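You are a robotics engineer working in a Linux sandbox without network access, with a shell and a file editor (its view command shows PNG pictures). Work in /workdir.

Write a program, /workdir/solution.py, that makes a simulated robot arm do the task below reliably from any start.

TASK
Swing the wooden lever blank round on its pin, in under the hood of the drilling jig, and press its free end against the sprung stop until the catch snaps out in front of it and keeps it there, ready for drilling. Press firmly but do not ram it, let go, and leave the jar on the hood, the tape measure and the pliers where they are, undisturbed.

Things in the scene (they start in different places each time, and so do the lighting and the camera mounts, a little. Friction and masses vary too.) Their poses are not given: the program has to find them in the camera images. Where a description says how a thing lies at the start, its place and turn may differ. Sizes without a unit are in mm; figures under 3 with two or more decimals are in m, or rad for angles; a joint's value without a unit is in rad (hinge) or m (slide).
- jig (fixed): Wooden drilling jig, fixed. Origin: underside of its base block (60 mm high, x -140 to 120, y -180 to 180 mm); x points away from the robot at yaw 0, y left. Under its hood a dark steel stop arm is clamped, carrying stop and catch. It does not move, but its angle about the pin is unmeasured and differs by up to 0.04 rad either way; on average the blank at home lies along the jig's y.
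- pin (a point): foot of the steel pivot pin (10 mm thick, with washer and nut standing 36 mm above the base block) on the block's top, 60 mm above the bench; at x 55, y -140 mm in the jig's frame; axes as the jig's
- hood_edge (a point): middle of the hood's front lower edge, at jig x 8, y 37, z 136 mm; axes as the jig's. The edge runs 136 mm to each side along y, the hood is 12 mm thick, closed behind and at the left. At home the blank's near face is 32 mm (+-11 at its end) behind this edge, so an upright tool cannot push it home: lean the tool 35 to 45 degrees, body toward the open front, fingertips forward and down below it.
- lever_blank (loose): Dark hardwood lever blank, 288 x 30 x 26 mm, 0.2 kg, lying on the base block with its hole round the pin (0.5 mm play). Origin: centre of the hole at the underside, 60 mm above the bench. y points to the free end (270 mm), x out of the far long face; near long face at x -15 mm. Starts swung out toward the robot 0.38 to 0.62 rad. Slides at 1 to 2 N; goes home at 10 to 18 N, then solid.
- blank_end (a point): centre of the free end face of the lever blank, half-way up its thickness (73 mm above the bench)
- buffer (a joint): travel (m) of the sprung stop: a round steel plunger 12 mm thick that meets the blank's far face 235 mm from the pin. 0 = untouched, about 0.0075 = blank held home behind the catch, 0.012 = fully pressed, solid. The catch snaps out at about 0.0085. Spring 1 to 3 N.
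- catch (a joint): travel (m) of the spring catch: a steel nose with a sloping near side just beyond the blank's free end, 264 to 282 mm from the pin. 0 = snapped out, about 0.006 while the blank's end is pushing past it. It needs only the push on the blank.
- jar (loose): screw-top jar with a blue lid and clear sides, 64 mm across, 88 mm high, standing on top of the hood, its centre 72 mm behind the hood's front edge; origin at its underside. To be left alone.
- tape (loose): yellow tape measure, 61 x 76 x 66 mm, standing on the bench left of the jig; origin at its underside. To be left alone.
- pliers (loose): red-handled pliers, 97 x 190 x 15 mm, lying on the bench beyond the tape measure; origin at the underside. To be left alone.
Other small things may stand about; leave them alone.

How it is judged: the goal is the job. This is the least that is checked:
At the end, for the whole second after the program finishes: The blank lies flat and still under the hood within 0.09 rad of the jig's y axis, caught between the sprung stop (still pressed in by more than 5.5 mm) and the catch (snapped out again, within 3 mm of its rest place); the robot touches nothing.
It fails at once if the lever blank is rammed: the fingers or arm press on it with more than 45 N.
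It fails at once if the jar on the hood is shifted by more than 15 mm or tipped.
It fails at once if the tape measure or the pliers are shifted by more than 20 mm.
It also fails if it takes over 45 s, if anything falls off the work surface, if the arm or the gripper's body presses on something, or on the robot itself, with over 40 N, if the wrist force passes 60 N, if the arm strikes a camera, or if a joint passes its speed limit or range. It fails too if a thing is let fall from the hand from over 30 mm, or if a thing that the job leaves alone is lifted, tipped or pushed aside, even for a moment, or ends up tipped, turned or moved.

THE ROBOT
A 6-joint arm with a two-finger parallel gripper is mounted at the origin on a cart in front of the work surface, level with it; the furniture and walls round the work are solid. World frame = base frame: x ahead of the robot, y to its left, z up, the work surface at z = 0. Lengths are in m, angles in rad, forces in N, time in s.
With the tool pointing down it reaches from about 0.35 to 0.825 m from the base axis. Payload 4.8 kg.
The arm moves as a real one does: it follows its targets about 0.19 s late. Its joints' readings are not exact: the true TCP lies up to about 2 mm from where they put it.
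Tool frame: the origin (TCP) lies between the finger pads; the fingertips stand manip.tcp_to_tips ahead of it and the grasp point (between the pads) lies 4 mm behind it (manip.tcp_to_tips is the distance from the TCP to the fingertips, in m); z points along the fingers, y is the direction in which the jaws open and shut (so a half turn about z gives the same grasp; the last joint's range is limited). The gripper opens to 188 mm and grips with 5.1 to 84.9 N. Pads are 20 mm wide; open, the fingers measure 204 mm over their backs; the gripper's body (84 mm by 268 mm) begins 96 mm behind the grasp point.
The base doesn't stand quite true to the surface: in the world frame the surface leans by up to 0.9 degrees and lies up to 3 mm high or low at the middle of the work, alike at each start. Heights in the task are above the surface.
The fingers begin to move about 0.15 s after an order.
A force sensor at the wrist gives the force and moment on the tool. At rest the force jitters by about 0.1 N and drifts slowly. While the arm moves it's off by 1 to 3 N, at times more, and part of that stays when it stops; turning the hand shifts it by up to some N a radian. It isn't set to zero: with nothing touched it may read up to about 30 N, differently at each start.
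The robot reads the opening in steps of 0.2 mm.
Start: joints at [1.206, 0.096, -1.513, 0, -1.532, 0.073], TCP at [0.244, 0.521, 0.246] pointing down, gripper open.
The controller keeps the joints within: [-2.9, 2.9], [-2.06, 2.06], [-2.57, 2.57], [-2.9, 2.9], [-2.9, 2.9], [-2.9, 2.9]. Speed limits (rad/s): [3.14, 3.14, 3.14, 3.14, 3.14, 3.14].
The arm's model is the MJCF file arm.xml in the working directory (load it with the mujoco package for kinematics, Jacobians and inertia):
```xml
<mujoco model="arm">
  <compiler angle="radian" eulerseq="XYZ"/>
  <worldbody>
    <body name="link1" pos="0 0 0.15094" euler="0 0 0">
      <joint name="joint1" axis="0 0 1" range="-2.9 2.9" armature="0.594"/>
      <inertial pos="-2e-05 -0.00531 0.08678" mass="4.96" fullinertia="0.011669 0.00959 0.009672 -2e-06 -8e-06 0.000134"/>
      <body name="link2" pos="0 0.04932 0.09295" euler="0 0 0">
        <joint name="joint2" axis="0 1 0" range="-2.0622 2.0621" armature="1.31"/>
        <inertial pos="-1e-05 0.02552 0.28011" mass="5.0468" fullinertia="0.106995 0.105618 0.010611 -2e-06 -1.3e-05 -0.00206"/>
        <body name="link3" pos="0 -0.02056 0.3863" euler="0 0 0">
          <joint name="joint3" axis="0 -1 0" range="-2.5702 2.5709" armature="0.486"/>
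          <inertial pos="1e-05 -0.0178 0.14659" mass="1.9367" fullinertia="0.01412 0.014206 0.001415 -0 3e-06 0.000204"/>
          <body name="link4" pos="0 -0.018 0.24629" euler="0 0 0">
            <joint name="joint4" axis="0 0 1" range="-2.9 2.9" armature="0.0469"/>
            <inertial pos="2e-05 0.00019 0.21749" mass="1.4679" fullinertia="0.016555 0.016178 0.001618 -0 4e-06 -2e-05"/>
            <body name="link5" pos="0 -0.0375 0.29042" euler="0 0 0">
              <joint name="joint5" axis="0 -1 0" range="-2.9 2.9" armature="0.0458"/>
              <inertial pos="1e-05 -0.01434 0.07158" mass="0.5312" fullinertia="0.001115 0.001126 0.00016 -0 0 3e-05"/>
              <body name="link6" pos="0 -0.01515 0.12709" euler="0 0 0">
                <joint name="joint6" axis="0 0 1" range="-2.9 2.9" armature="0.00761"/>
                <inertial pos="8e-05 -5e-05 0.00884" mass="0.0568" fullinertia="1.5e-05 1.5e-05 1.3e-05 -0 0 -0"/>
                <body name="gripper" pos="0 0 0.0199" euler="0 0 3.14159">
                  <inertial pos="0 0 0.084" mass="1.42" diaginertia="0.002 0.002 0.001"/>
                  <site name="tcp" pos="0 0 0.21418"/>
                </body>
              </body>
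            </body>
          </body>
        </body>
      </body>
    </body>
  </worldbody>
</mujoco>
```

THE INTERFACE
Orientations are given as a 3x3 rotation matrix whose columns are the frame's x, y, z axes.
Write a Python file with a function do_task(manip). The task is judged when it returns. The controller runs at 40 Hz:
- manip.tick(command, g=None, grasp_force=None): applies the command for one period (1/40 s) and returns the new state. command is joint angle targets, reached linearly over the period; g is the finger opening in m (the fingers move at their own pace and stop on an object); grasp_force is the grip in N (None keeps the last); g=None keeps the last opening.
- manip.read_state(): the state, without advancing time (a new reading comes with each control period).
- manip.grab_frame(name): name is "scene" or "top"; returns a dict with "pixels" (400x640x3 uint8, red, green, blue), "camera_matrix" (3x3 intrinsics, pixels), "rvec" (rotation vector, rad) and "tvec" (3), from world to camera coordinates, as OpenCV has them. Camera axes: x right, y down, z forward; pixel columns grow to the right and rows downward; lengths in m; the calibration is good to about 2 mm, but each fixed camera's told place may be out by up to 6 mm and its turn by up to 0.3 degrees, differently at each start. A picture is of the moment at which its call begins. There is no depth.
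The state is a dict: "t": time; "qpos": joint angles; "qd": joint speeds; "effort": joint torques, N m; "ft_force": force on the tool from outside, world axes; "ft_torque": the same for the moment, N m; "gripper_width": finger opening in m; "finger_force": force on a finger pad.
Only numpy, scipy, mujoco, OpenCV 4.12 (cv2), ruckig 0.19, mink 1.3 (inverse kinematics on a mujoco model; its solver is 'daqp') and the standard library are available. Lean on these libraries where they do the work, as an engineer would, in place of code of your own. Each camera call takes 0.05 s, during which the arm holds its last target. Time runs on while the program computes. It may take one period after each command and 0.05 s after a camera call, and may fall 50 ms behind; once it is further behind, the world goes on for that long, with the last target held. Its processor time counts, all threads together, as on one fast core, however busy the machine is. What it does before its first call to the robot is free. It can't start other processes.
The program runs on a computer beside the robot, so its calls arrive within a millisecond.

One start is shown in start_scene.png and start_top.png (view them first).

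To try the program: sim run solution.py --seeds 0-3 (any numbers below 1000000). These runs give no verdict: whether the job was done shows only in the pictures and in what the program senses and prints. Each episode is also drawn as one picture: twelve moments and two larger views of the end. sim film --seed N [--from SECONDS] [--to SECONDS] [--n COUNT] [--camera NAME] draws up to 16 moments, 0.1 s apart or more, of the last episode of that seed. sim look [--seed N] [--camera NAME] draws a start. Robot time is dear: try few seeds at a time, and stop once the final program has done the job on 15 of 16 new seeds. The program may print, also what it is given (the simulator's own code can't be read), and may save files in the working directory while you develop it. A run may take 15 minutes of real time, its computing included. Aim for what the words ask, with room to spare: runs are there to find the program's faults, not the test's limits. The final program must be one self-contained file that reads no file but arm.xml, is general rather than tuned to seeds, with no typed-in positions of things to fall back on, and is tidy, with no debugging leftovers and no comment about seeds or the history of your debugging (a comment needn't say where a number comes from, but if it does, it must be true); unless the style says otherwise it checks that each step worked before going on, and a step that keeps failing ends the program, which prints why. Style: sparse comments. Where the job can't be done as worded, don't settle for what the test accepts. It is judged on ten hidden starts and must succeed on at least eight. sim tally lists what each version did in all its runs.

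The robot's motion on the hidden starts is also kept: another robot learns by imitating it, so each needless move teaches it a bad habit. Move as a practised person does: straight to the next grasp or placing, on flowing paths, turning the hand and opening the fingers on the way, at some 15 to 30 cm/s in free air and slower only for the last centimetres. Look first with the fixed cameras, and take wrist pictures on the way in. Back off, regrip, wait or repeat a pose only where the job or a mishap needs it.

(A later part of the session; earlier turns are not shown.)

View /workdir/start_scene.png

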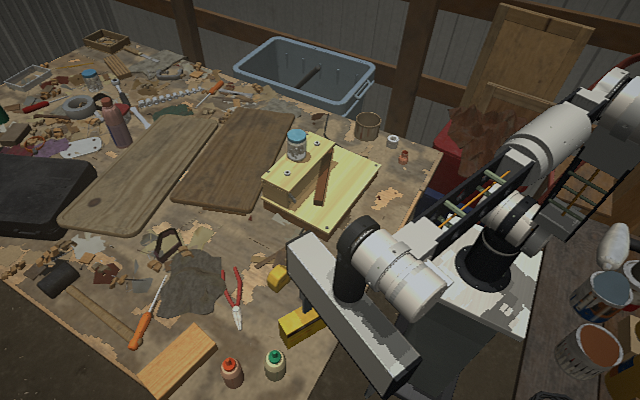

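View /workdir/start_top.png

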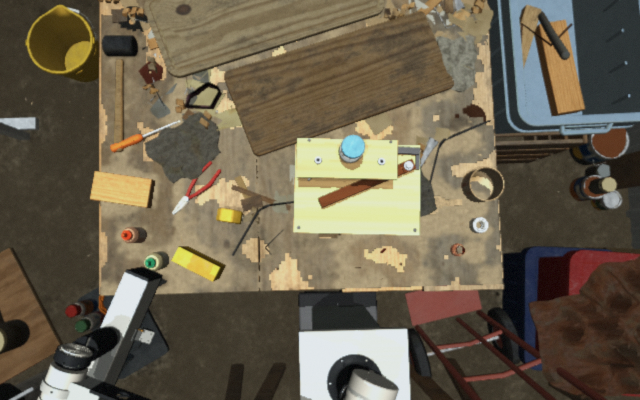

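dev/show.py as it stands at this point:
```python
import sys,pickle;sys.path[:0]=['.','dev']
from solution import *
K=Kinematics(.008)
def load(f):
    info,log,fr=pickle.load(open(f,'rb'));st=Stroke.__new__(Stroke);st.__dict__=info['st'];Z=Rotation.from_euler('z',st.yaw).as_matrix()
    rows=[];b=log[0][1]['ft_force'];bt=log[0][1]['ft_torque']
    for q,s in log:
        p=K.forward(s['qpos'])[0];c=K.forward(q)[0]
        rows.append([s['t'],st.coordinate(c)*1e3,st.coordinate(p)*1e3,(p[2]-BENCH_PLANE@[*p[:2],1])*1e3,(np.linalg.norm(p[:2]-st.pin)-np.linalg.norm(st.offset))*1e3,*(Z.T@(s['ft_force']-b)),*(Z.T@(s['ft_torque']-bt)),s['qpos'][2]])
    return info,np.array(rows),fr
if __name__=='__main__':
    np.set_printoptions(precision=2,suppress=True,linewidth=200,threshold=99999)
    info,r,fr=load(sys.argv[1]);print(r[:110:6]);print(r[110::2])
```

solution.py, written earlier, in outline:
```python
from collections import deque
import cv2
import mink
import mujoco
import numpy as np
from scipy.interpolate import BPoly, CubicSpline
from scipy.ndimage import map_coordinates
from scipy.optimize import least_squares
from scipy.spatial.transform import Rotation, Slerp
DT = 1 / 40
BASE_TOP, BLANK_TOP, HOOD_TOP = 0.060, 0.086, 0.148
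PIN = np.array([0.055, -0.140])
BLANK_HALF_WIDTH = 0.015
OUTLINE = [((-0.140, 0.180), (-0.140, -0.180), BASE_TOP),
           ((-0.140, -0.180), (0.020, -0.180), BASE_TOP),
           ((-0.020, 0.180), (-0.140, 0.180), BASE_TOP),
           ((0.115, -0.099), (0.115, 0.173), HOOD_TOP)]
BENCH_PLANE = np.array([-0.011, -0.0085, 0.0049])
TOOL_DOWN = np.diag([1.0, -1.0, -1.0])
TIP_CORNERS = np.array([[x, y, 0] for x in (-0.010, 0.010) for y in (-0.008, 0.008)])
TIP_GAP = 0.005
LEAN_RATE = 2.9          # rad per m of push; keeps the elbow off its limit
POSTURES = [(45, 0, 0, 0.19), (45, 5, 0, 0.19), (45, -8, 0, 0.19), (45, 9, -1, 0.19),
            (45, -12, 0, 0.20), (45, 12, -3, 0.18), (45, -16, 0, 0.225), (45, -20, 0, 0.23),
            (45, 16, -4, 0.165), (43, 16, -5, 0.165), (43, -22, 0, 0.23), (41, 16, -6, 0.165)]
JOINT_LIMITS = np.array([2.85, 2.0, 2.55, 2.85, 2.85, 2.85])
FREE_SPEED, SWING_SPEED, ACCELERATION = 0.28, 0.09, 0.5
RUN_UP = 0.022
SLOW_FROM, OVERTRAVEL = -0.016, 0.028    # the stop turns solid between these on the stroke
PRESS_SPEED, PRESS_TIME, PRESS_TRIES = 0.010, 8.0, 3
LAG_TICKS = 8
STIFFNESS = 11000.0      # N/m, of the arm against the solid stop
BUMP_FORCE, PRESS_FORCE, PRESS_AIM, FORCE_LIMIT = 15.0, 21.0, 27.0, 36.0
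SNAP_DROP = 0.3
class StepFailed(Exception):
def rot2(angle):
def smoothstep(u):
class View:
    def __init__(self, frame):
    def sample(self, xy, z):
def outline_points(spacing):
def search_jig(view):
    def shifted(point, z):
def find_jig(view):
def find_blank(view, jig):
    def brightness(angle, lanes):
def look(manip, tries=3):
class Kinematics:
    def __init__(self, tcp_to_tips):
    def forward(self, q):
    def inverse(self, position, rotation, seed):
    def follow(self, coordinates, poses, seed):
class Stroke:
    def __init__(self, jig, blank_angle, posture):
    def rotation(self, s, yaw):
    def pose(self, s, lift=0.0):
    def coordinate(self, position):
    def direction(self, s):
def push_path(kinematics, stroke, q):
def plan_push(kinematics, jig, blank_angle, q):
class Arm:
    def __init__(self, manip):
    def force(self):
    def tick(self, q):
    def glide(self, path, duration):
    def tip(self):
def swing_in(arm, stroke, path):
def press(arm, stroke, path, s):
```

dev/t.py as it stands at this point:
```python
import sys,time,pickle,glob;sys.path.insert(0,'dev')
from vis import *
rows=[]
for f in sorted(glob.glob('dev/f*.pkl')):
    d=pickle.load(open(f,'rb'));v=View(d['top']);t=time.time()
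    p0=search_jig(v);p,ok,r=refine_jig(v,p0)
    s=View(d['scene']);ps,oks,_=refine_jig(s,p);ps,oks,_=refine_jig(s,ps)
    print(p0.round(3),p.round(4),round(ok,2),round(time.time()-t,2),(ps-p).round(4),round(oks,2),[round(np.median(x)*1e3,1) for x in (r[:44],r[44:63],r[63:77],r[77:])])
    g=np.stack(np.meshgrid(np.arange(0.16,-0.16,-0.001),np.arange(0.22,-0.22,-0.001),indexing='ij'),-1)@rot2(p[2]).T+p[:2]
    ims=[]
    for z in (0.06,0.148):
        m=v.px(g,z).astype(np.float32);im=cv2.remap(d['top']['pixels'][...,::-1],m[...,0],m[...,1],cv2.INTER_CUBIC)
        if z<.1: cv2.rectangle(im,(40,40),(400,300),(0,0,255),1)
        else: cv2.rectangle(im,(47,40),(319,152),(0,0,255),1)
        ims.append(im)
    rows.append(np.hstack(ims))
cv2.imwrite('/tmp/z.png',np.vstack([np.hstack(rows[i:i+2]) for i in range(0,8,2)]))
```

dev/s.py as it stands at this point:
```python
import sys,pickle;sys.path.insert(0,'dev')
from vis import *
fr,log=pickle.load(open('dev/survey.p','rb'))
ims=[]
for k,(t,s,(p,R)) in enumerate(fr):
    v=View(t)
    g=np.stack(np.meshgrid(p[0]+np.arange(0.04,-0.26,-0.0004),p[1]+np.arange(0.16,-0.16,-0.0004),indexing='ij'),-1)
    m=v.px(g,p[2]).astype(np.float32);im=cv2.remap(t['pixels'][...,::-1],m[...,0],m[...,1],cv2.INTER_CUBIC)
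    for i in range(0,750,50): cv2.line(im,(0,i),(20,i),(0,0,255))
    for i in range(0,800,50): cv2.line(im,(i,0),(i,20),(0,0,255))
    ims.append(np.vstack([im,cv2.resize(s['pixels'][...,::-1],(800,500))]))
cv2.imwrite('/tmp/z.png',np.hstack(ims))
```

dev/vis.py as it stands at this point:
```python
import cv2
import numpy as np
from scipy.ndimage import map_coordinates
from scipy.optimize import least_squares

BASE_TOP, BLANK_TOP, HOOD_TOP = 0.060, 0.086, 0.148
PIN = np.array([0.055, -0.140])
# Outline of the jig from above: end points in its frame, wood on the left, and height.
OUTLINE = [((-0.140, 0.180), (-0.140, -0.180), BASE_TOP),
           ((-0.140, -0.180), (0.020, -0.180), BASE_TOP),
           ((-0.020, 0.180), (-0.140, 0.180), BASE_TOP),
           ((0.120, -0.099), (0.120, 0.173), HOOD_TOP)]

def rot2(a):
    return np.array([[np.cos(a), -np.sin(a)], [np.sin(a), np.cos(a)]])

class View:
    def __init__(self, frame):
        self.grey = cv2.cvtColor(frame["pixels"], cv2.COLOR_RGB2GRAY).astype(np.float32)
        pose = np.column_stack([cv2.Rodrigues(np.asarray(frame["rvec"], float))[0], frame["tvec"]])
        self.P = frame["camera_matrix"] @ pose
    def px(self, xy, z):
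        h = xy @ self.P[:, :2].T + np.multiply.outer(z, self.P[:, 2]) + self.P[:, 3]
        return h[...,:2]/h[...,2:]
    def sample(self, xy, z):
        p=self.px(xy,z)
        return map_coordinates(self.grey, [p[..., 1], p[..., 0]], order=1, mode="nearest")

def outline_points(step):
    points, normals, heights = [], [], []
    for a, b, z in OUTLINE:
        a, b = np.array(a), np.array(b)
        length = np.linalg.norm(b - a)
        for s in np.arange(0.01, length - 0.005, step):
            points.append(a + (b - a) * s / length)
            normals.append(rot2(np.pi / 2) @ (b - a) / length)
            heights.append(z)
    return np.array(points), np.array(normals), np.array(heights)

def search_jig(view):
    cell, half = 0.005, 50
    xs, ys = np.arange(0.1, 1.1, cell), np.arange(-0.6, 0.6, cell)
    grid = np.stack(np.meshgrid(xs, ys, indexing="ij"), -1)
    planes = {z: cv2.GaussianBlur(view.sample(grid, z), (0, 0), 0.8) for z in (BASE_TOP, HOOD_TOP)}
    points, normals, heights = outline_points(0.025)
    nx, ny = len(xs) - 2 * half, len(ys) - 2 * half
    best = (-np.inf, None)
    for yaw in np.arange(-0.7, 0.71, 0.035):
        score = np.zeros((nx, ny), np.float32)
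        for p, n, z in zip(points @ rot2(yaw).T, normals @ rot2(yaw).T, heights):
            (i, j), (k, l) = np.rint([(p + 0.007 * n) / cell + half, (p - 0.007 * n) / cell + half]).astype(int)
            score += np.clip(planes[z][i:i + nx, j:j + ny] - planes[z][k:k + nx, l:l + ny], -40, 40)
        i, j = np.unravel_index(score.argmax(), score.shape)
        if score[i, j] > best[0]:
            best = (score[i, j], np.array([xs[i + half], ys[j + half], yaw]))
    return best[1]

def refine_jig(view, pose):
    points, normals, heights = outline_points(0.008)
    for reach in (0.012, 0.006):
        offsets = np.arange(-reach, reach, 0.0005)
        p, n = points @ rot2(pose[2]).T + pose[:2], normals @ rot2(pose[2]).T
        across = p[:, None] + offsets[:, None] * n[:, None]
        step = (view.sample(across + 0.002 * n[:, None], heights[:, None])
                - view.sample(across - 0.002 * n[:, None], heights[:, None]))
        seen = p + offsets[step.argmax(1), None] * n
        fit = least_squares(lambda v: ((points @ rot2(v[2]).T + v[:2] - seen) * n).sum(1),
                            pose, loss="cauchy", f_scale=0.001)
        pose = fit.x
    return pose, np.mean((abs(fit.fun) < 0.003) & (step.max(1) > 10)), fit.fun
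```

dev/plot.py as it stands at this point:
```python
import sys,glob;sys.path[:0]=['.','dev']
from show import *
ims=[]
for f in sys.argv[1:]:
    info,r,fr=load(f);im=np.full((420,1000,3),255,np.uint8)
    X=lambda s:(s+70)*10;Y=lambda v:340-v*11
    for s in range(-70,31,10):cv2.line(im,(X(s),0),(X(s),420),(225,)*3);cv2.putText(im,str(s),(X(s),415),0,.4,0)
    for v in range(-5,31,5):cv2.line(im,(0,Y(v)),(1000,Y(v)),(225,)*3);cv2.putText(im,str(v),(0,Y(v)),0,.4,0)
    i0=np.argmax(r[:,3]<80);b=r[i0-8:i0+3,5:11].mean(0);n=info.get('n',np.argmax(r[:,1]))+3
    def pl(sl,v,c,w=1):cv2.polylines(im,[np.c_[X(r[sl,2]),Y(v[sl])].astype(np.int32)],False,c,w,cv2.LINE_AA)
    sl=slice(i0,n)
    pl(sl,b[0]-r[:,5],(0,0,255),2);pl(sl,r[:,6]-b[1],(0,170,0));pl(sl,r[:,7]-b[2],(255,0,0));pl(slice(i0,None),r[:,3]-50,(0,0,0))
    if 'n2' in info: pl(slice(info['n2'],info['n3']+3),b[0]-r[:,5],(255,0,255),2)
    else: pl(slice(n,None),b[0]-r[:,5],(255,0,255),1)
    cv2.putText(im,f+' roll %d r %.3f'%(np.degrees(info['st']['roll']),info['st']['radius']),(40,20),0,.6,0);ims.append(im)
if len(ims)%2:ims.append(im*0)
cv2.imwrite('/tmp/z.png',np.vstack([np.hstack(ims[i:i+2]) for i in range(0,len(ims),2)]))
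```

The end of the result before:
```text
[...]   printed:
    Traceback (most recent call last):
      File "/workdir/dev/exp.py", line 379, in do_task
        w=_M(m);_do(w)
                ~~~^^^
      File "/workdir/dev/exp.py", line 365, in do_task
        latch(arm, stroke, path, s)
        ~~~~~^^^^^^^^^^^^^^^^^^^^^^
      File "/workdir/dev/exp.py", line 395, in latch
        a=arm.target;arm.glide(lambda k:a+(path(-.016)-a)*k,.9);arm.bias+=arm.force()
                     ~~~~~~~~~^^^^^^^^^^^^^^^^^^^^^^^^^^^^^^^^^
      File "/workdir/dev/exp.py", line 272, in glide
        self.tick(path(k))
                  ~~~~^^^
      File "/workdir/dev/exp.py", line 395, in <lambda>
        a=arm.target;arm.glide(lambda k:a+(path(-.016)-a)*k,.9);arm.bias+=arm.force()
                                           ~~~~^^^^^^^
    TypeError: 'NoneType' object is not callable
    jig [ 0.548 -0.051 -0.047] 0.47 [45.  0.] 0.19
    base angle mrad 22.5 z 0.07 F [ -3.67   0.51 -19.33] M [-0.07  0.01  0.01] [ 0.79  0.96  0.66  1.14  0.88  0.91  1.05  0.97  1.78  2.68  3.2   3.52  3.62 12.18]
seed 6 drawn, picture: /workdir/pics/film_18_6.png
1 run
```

```bash
cd /workdir; python - <<'E'
import sys;sys.path[:0]=['.','dev']
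from solution import *
K=Kinematics(.008);j=np.array([.548,-.051,-.047])
for p in ((50,10,0,.19),(50,8,0,.19),(45,0,0,.15),(45,0,0,.225),(47,-10,0,.225)):
    st=Stroke(j,.3,p);u=np.linspace(-.02,.03,12);P=K.follow(u,[st.pose(x) for x in u],np.array([.14,-.36,-2.51,-.53,-.26,.65]));print(p,None if P is None else P(0.).round(2))
E
```

```text
(50, 10, 0, 0.19) [-0.08 -0.38 -2.45  0.75 -0.3  -0.76]
(50, 8, 0, 0.19) [-0.02 -0.39 -2.47  0.54 -0.24 -0.51]
(45, 0, 0, 0.15) [ 0.03 -0.37 -2.48 -0.2  -0.28  0.25]
(45, 0, 0, 0.225) [ 0.23 -0.35 -2.51 -0.67 -0.31  0.84]
(47, -10, 0, 0.225) [ 0.35 -0.29 -2.51 -1.15 -0.49  1.41]
```

```bash
cd /workdir; sed -i 's/((52,0,0,.19),(45,0,0,.15),(50,0,0,.225))/((45,0,0,.225),(45,0,0,.15),(50,8,0,.19))/; s/(path(-.016)-a)\*k,.9)/(path(-.016)-a)*k,1.3)/' dev/exp.py; sim run dev/exp.py --seeds 6
```

```text
seed 6: ran (23.0 s)
  peaks (forces smoothed over 0.04 s; joint_speed as a share of its limit): {'wrist_N': 28.11, 'joint_speed': 0.29}
  printed:
    jig [ 0.548 -0.051 -0.047] 0.47 [45.  0.] 0.19
    base angle mrad 22.5 z 0.07 F [ -3.67   0.51 -19.33] M [-0.07  0.01  0.01] [ 0.79  0.96  0.66  1.14  0.88  0.91  1.05  0.97  1.78  2.68  3.2   3.52  3.62 12.18]
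    (45, 0, 0, 0.225) angle mrad 23.8 z 0.0696 F [ -4.67   1.11 -20.36] M [-0.06  0.11  0.03] [ 0.36  0.28  0.26  0.74  0.44  0.34  0.55  2.2   2.52  3.07  3.15  2.86  3.43 12.97]
    (45, 0, 0, 0.15) angle mrad 19.1 z 0.0704 F [ -3.69  -0.77 -17.66] M [0.01 0.11 0.01] [ 0.44  0.79  0.68  0.53  0.66  0.59  0.58  0.34  0.31  2.79  3.99  4.64  5.16 12.09]
    (50, 8, 0, 0.19) angle mrad 25.3 z 0.0711 F [ -3.01  -1.04 -19.13] M [ 0.    0.15 -0.  ] [ 0.31  0.2   0.25  0.11  0.21  0.35  0.22  0.86  2.34  3.03  3.36  3.59  4.11 13.19]
    The blank is home behind the catch.
seed 6 drawn, picture: /workdir/pics/film_19_6.png
1 run
```

```bash
cd /workdir; sed -i 's/(0.120, -0.099), (0.120, 0.173)/(0.115, -0.099), (0.115, 0.173)/' dev/vis.py; cat > dev/z2.py <<'E'
import sys,pickle,glob;sys.path.insert(0,'dev')
from vis import *
import vis
rows=[]
for f in sorted(glob.glob('dev/f*.pkl')):
    d=pickle.load(open(f,'rb'));v=View(d['top']);p,_,_=refine_jig(v,search_jig(v))
    keep=list(vis.OUTLINE);vis.OUTLINE+=[((0.008,0.173),(0.008,-0.099),.148),((0.115,0.173),(0.008,0.173),.148),((0.008,-0.099),(0.115,-0.099),.148)]
    s=View(d['scene']);ps,_,_=refine_jig(s,p);ps,_,_=refine_jig(s,ps);vis.OUTLINE[:]=keep;print(f,p.round(3),((ps-p)*1e3).round(1))
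    ims=[]
    for V,F,P,z,xs,ys in ((v,d['top'],p,.08,.05,.18),(s,d['scene'],ps,.08,.05,.18),(v,d['top'],p,.08,.13,-.09)):
        g=np.stack(np.meshgrid(xs-np.arange(240)*.0004,ys-np.arange(240)*.0004,indexing='ij'),-1)@rot2(P[2]).T+P[:2]
        m=V.px(g,z).astype(np.float32);im=cv2.remap(F['pixels'][...,::-1],m[...,0],m[...,1],cv2.INTER_CUBIC)
        for k in range(0,240,25):cv2.line(im,(0,k),(25,k),(0,0,255))
        ims.append(im)
    cv2.putText(ims[0],str(p[0].round(3)),(100,230),0,.7,0,2);rows.append(np.vstack(ims))
cv2.imwrite('/tmp/z.png',np.hstack(rows))
E
python dev/z2.py
```

View /tmp/z.png

```text
dev/f00_1329.pkl [ 0.489  0.049 -0.166] [-8.7 12.3 11.7]
dev/f01_18601.pkl [ 0.469 -0.011  0.034] [3.6 3.2 5.7]
dev/f02_7640.pkl [ 0.563 -0.006  0.181] [ 6.2 -1.1  8.4]
dev/f03_23552.pkl [ 0.522 -0.041 -0.196] [-11.1   1.6   7.6]
dev/f04_52805.pkl [ 0.566 -0.02  -0.171] [ 5.9 -1.8 13.5]
dev/f05_21489.pkl [ 0.548 -0.051 -0.047] [5.4 3.6 3.4]
dev/f06_8973.pkl [ 0.562  0.022 -0.088] [ 6.4  0.6 12.6]
dev/f07_13969.pkl [ 0.554  0.036 -0.105] [-9.1  5.3  3.7]
```

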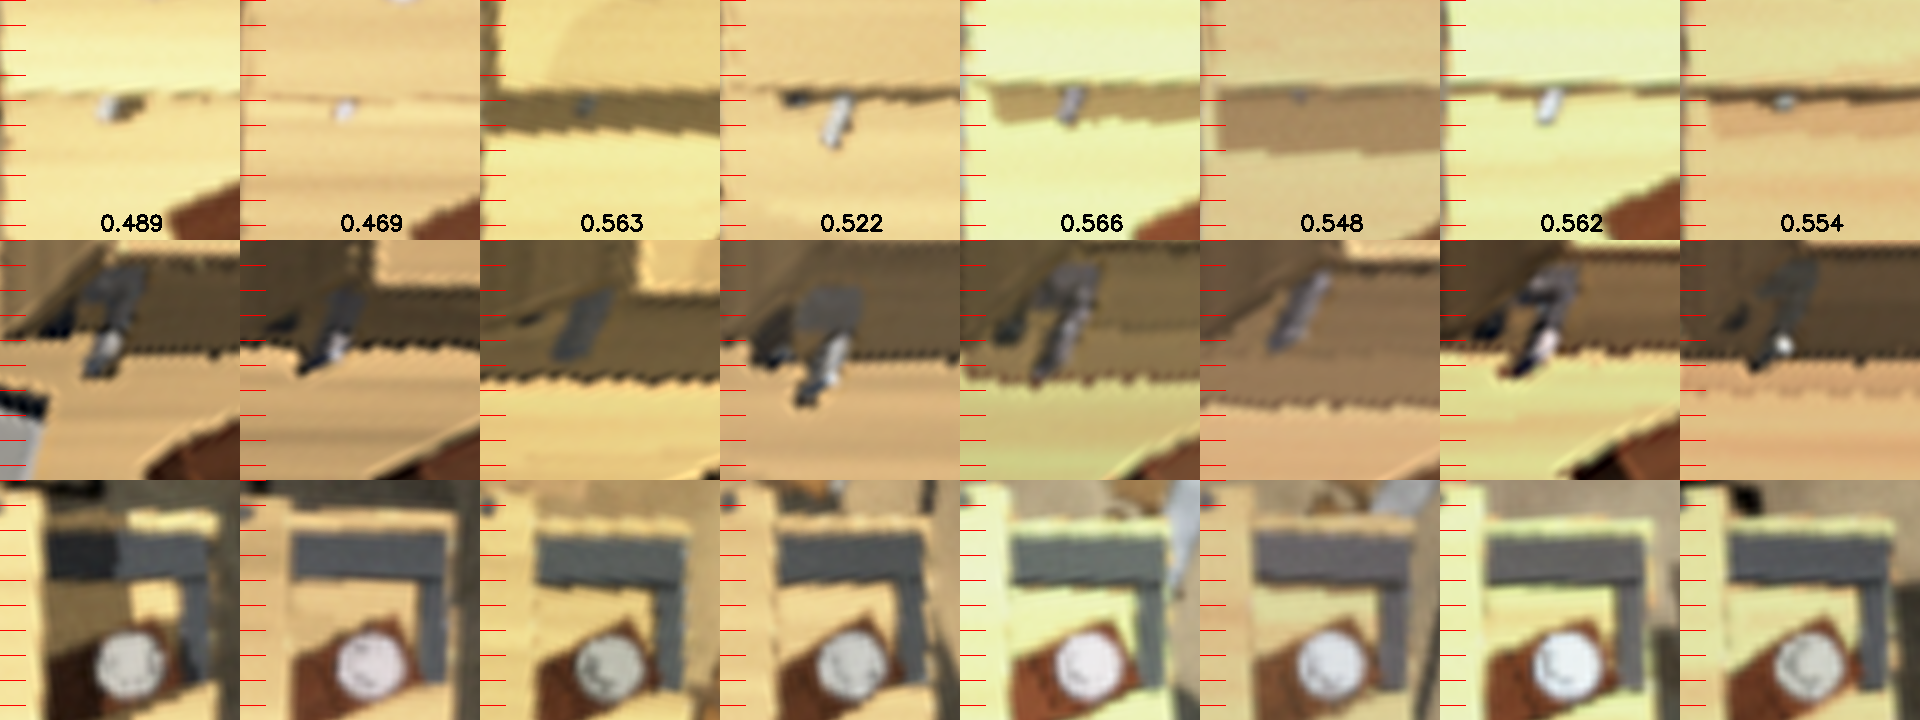

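```bash
cd /workdir; cat > dev/exp.txt <<'E'

def latch(arm,stroke,path,s):
    global PRESS_FORCE,PRESS_AIM,FORCE_LIMIT
    np.set_printoptions(precision=2,suppress=True,linewidth=200)
    def row(): p=arm.tip();return np.r_[stroke.coordinate(p)*1e3,(p[2]-BENCH_PLANE@[*p[:2],1])*1e3,arm.force()]
    def go(s,l): arm.tick(arm.kinematics.inverse(*stroke.pose(s,l),arm.target))
    s,felt=press(arm,stroke,path,s);print('first',row())
    l=0
    for i in range(130):
        f=arm.force();push=-f[0]
        want=22 if i<70 else 33
        s+=np.clip((want-push)*6e-6,-1e-4,1e-4);l+=np.clip((f[2]+4)*8e-6,-1e-4,1e-4)
        go(s,l)
        if i%8==0:print('lift',round(l*1e3,1),row())
        if np.linalg.norm(f)>38:break
    for l in (-.003,.006):
        s=draw_back(arm, stroke, s, 0.02, lambda k: 0.006, 0.5)
        u=np.linspace(-.02,.03,12);path=arm.kinematics.follow(u,[stroke.pose(x,l) for x in u],arm.target)
        a=arm.target;arm.glide(lambda k:a+(path(-.012)-a)*k,.4)
        s,felt=press(arm,stroke,path,-.012);print(l,row(),np.array([mean_push(felt,x,x+.001) for x in np.arange(-.012,0,.001)]))
    draw_back(arm, stroke, s, 0.085, lambda k: 0.03 * k, 0.9)
E
cat solution.py dev/wrap.txt dev/exp.txt | sed 's/2.55, 2.85/2.56, 2.85/; s#dev/log_#dev/exp_#' > dev/exp.py; sim run dev/exp.py --seeds 6
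```

```text
seed 6: ran (19.12 s, 0.07 s of it while the program computed)
  peaks (forces smoothed over 0.04 s; joint_speed as a share of its limit): {'wrist_N': 43.23, 'joint_speed': 0.24}
  printed:
    jig [ 0.548 -0.051 -0.047] 0.47 [45.  0.] 0.19
    first [  4.29  71.52 -21.46   0.85  12.96]
    lift 0.1 [  4.34  71.5  -22.52   0.75  13.55]
    lift 0.9 [  4.45  71.49 -25.2    0.75  15.09]
    lift 1.7 [  4.44  71.48 -24.64   0.1   15.34]
    lift 2.5 [  4.4   71.42 -23.14  -0.33  15.75]
    lift 3.3 [  4.29  71.45 -18.35   0.16  13.32]
    lift 4.1 [  4.05  71.48 -12.58   0.11   9.47]
    lift 4.9 [  3.97  71.54 -11.04   0.48   7.65]
    lift 5.6 [  3.95  71.57 -10.52   0.75   6.88]
    lift 6.3 [  3.95  71.59 -10.52   0.85   6.66]
    lift 7.0 [  3.96  71.61 -10.82   0.83   6.35]
    lift 7.6 [  4.01  71.67 -11.4    0.91   5.37]
    lift 8.2 [  4.06  71.73 -12.94   0.86   4.08]
    lift 8.6 [  4.11  71.8  -13.85   0.5    2.89]
    lift 9.1 [  4.25  71.92 -16.71   0.43   1.9 ]
    lift 9.4 [  4.44  72.11 -20.11   0.62   1.31]
    lift 9.8 [  4.62  72.14 -26.22   2.36   3.12]
    lift 10.3 [  4.73  72.1  -29.06   2.71   4.21]
    -0.003 [  4.13  68.5  -21.65   1.42  13.4 ] [ 0.16  0.2   0.03 -0.01 -0.22  0.07  2.03  2.97  2.99  3.29  3.46 12.41]
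    0.006 [  4.37  77.61 -21.47   2.22  13.61] [-0.18 -0.01 -0.08  0.35  0.04 -0.22  1.77  2.97  3.26  3.54  3.92 13.17]
    The blank is home behind the catch.
seed 6 drawn, picture: /workdir/pics/film_20_6.png
1 run
```

```bash
cd /workdir; cat > dev/z3.py <<'E'
import sys,glob;sys.path[:0]=['.','dev']
from show import *
import vis
def rect(F,P,z,xs,ys,n,c):
    g=np.stack(np.meshgrid(xs-np.arange(n)*c,ys-np.arange(n)*c,indexing='ij'),-1)@rot2(P[2]).T+P[:2]
    m=vis.View(F).px(g,z).astype(np.float32);return cv2.remap(F['pixels'][...,::-1],m[...,0],m[...,1],cv2.INTER_CUBIC)
d=pickle.load(open(glob.glob('dev/f01*')[0],'rb'));J=np.array([.548,-.051,-.047])
top=np.hstack([rect(d[n],J,z,.2,.1,400,.0005) for z in (0.01,.06) for n in('top','scene')])
A=[];B=[]
for f,g in (('dev/log_547_46.p','f05'),('dev/log_562_39.p','f06'),('dev/log_554_58.p','f07'),('dev/log_468_42.p','f01'),('dev/old/log_563_48.p','f02')):
    info,r,fr=load(f);d=pickle.load(open(glob.glob('dev/'+g+'*')[0],'rb'))
    for L,F in((A,d['scene']),(B,fr[1])):
        im=rect(F,info['jig'],.08,.06,.18,320,.0003)
        for k in range(0,320,33):cv2.line(im,(k,0),(k,320),(0,0,255))
        L.append(im)
cv2.imwrite('/tmp/z.png',np.vstack([top,np.hstack(A),np.hstack(B)]))
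E
python dev/z3.py
```

View /tmp/z.png

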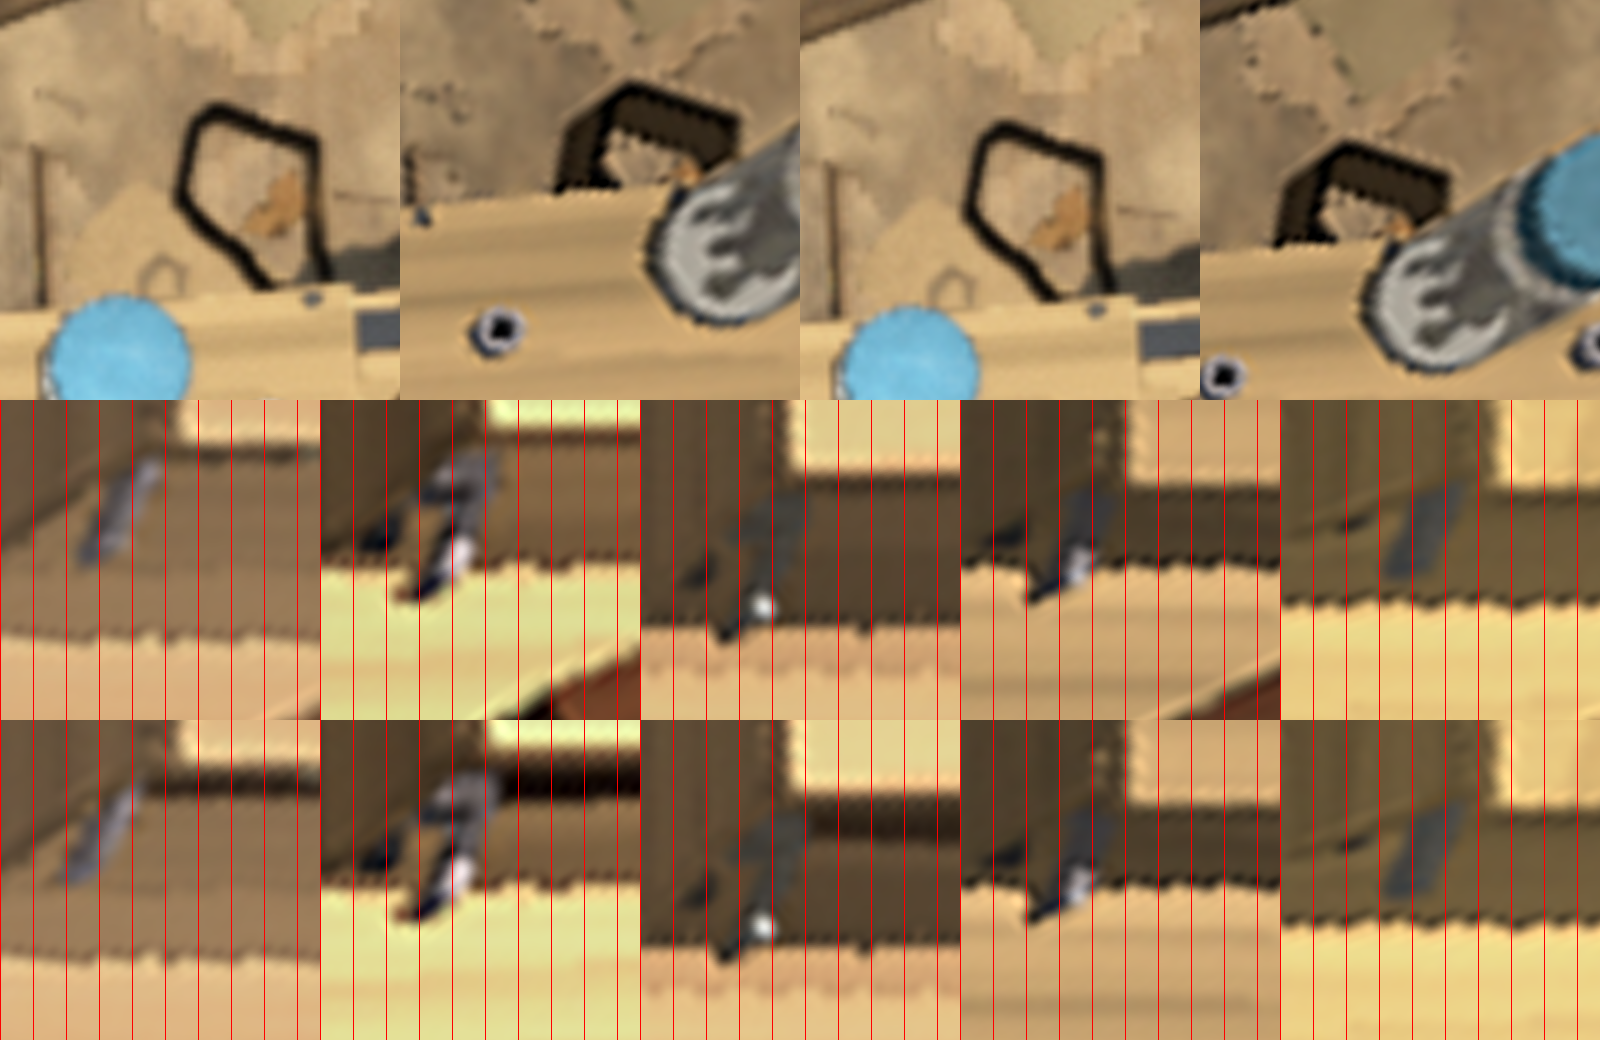

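```bash
cd /workdir; mv dev/log_* dev/old; cat > dev/one.txt <<'E'

_g=_M.__init__
def _i(s,m):
    _g(s,m);_info['start']=[m.grab_frame(n) for n in('top','scene')]
_M.__init__=_i
def latch(arm,stroke,path,s):
    s,felt=press(arm,stroke,path,s);_info['n']=len(arm.manip.log)
    draw_back(arm, stroke, s, 0.085, lambda k: 0.03 * k, 0.9)
E
cat solution.py dev/wrap.txt dev/one.txt > dev/one.py; sim run dev/one.py --seeds 10-19 | grep -v drawn; sed -i 's/(420,1000,3)/(300,1000,3)/; s/340-v\*11/240-v*14/; s/,415)/,295)/' dev/plot.py; python dev/plot.py dev/log_*
```

View /tmp/z.png

```text
seed 10: ran (9.77 s)
  peaks (forces smoothed over 0.04 s; joint_speed as a share of its limit): {'wrist_N': 26.46, 'joint_speed': 0.34}
  printed:
    jig [ 0.573 -0.065 -0.14 ] 0.58 [45.  0.] 0.19
    The blank is home behind the catch.
seed 11: ran (10.11 s, 0.06 s of it while the program computed)
  peaks (forces smoothed over 0.04 s; joint_speed as a share of its limit): {'wrist_N': 26.98, 'joint_speed': 0.26}
  printed:
    jig [ 0.504 -0.079 -0.187] 0.42 [45.  9.] 0.19
    The blank is home behind the catch.
seed 12: ran (9.4 s)
  peaks (forces smoothed over 0.04 s; joint_speed as a share of its limit): {'wrist_N': 28.78, 'joint_speed': 0.34}
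  printed:
    jig [ 0.527  0.043 -0.131] 0.42 [45.  0.] 0.19
    The blank is home behind the catch.
seed 13: ran (9.0 s)
  peaks (forces smoothed over 0.04 s; joint_speed as a share of its limit): {'wrist_N': 28.95, 'joint_speed': 0.36}
  printed:
    jig [ 0.572  0.031 -0.096] 0.39 [45.  0.] 0.19
    The blank is home behind the catch.
seed 14: ran (9.47 s)
  peaks (forces smoothed over 0.04 s; joint_speed as a share of its limit): {'wrist_N': 26.99, 'joint_speed': 0.25}
  printed:
    jig [0.545 0.001 0.149] 0.54 [45.  0.] 0.19
    The blank is home behind the catch.
seed 15: ran (9.52 s)
  peaks (forces smoothed over 0.04 s; joint_speed as a share of its limit): {'wrist_N': 27.36, 'joint_speed': 0.35}
  printed:
    jig [ 0.556  0.026 -0.179] 0.47 [45.  0.] 0.19
    The blank is home behind the catch.
seed 16: ran (10.1 s)
  peaks (forces smoothed over 0.04 s; joint_speed as a share of its limit): {'wrist_N': 27.8, 'joint_speed': 0.31}
  printed:
    jig [ 0.545 -0.04  -0.06 ] 0.59 [45.  0.] 0.19
    The blank is home behind the catch.
seed 17: ran (10.57 s)
  peaks (forces smoothed over 0.04 s; joint_speed as a share of its limit): {'wrist_N': 28.07, 'joint_speed': 0.25}
  printed:
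    jig [ 0.553 -0.099 -0.053] 0.54 [45.  0.] 0.19
    The blank is home behind the catch.
seed 18: ran (9.06 s, 0.06 s of it while the program computed)
  peaks (forces smoothed over 0.04 s; joint_speed as a share of its limit): {'wrist_N': 28.19, 'joint_speed': 0.26}
  printed:
    jig [ 0.51   0.027 -0.166] 0.52 [45. -8.] 0.19
    The blank is home behind the catch.
seed 19: ran (9.42 s)
  peaks (forces smoothed over 0.04 s; joint_speed as a share of its limit): {'wrist_N': 27.1, 'joint_speed': 0.34}
  printed:
    jig [ 0.542  0.047 -0.17 ] 0.51 [45.  0.] 0.19
    The blank is home behind the catch.
10 run
```

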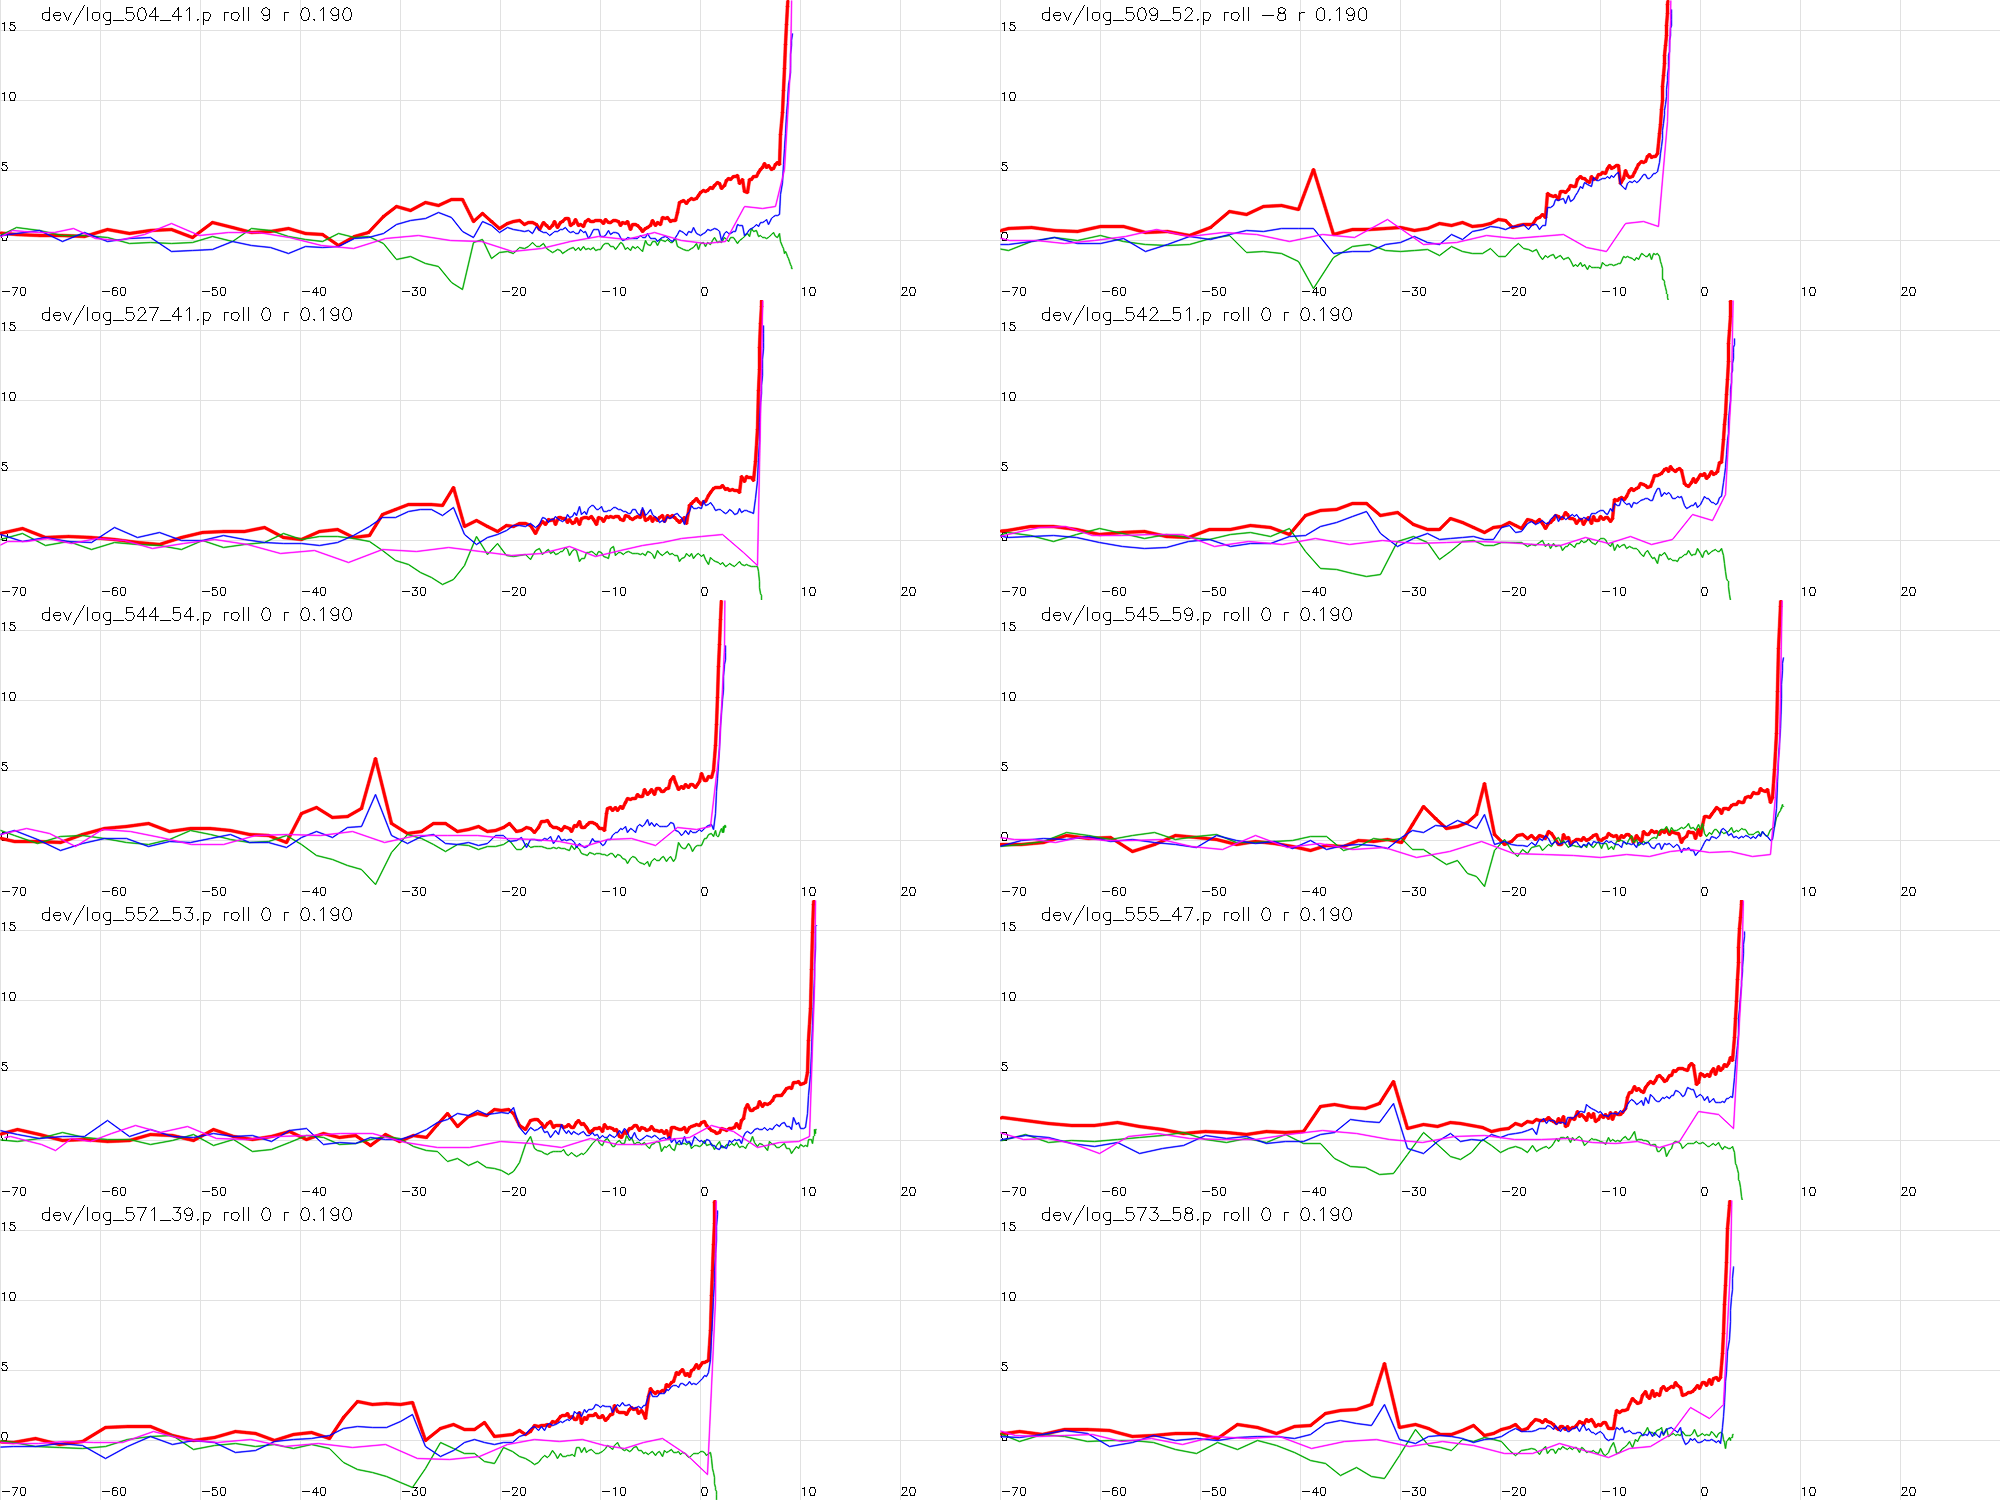

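```bash
cd /workdir; cat > dev/z4.py <<'E'
import sys,glob;sys.path[:0]=['.','dev']
from show import *
import vis
def rect(F,P,z,xs,ys,n,c):
    g=np.stack(np.meshgrid(xs-np.arange(n)*c,ys-np.arange(n)*c,indexing='ij'),-1)@rot2(P[2]).T+P[:2]
    m=vis.View(F).px(g,z).astype(np.float32);return cv2.remap(F['pixels'][...,::-1],m[...,0],m[...,1],cv2.INTER_CUBIC)
vis.OUTLINE+=[((0.008,0.173),(0.008,-0.099),.148),((0.115,0.173),(0.008,0.173),.148),((0.008,-0.099),(0.115,-0.099),.148)]
C=[]
for f in sorted(glob.glob('dev/log_*')):
    info,r,fr=load(f);j=info['jig'];s=vis.View(info['start'][1]);ps=vis.refine_jig(s,vis.refine_jig(s,j)[0])[0];print(f,((ps-j)*1e3).round(1))
    ims=[rect(info['start'][0],j,.08,.05,.175,200,.0004),rect(fr[0],j,.08,.05,.175,200,.0004),rect(info['start'][1],ps,.08,.05,.175,200,.0004),rect(fr[1],ps,.08,.05,.175,200,.0004),rect(fr[0],j,.08,.11,-.09,200,.0005)]
    for im in ims[:4]:
        for k in range(0,200,25):cv2.line(im,(0,k),(15,k),(0,0,255));cv2.line(im,(k,170),(k,200),(0,0,255))
    cv2.putText(ims[0],f[8:14],(60,25),0,.7,0,2);C.append(np.vstack(ims))
cv2.imwrite('/tmp/z.png',np.hstack(C))
E
python dev/z4.py
```

View /tmp/z.png

```text
dev/log_504_41.p [4.3 0.4 6.4]
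dev/log_509_52.p [-5.  -1.8  4.5]
dev/log_527_41.p [-0.3 -6.7  9.7]
dev/log_542_51.p [-7.6 -3.6  4.5]
dev/log_544_54.p [2.9 1.8 5.9]
dev/log_545_59.p [ 1.5 16.1  5. ]
dev/log_552_53.p [11.1  0.3  9.8]
dev/log_555_47.p [-6.   0.8  2.6]
dev/log_571_39.p [-7.3 -2.   4. ]
dev/log_573_58.p [-1.1  0.8  3. ]
```

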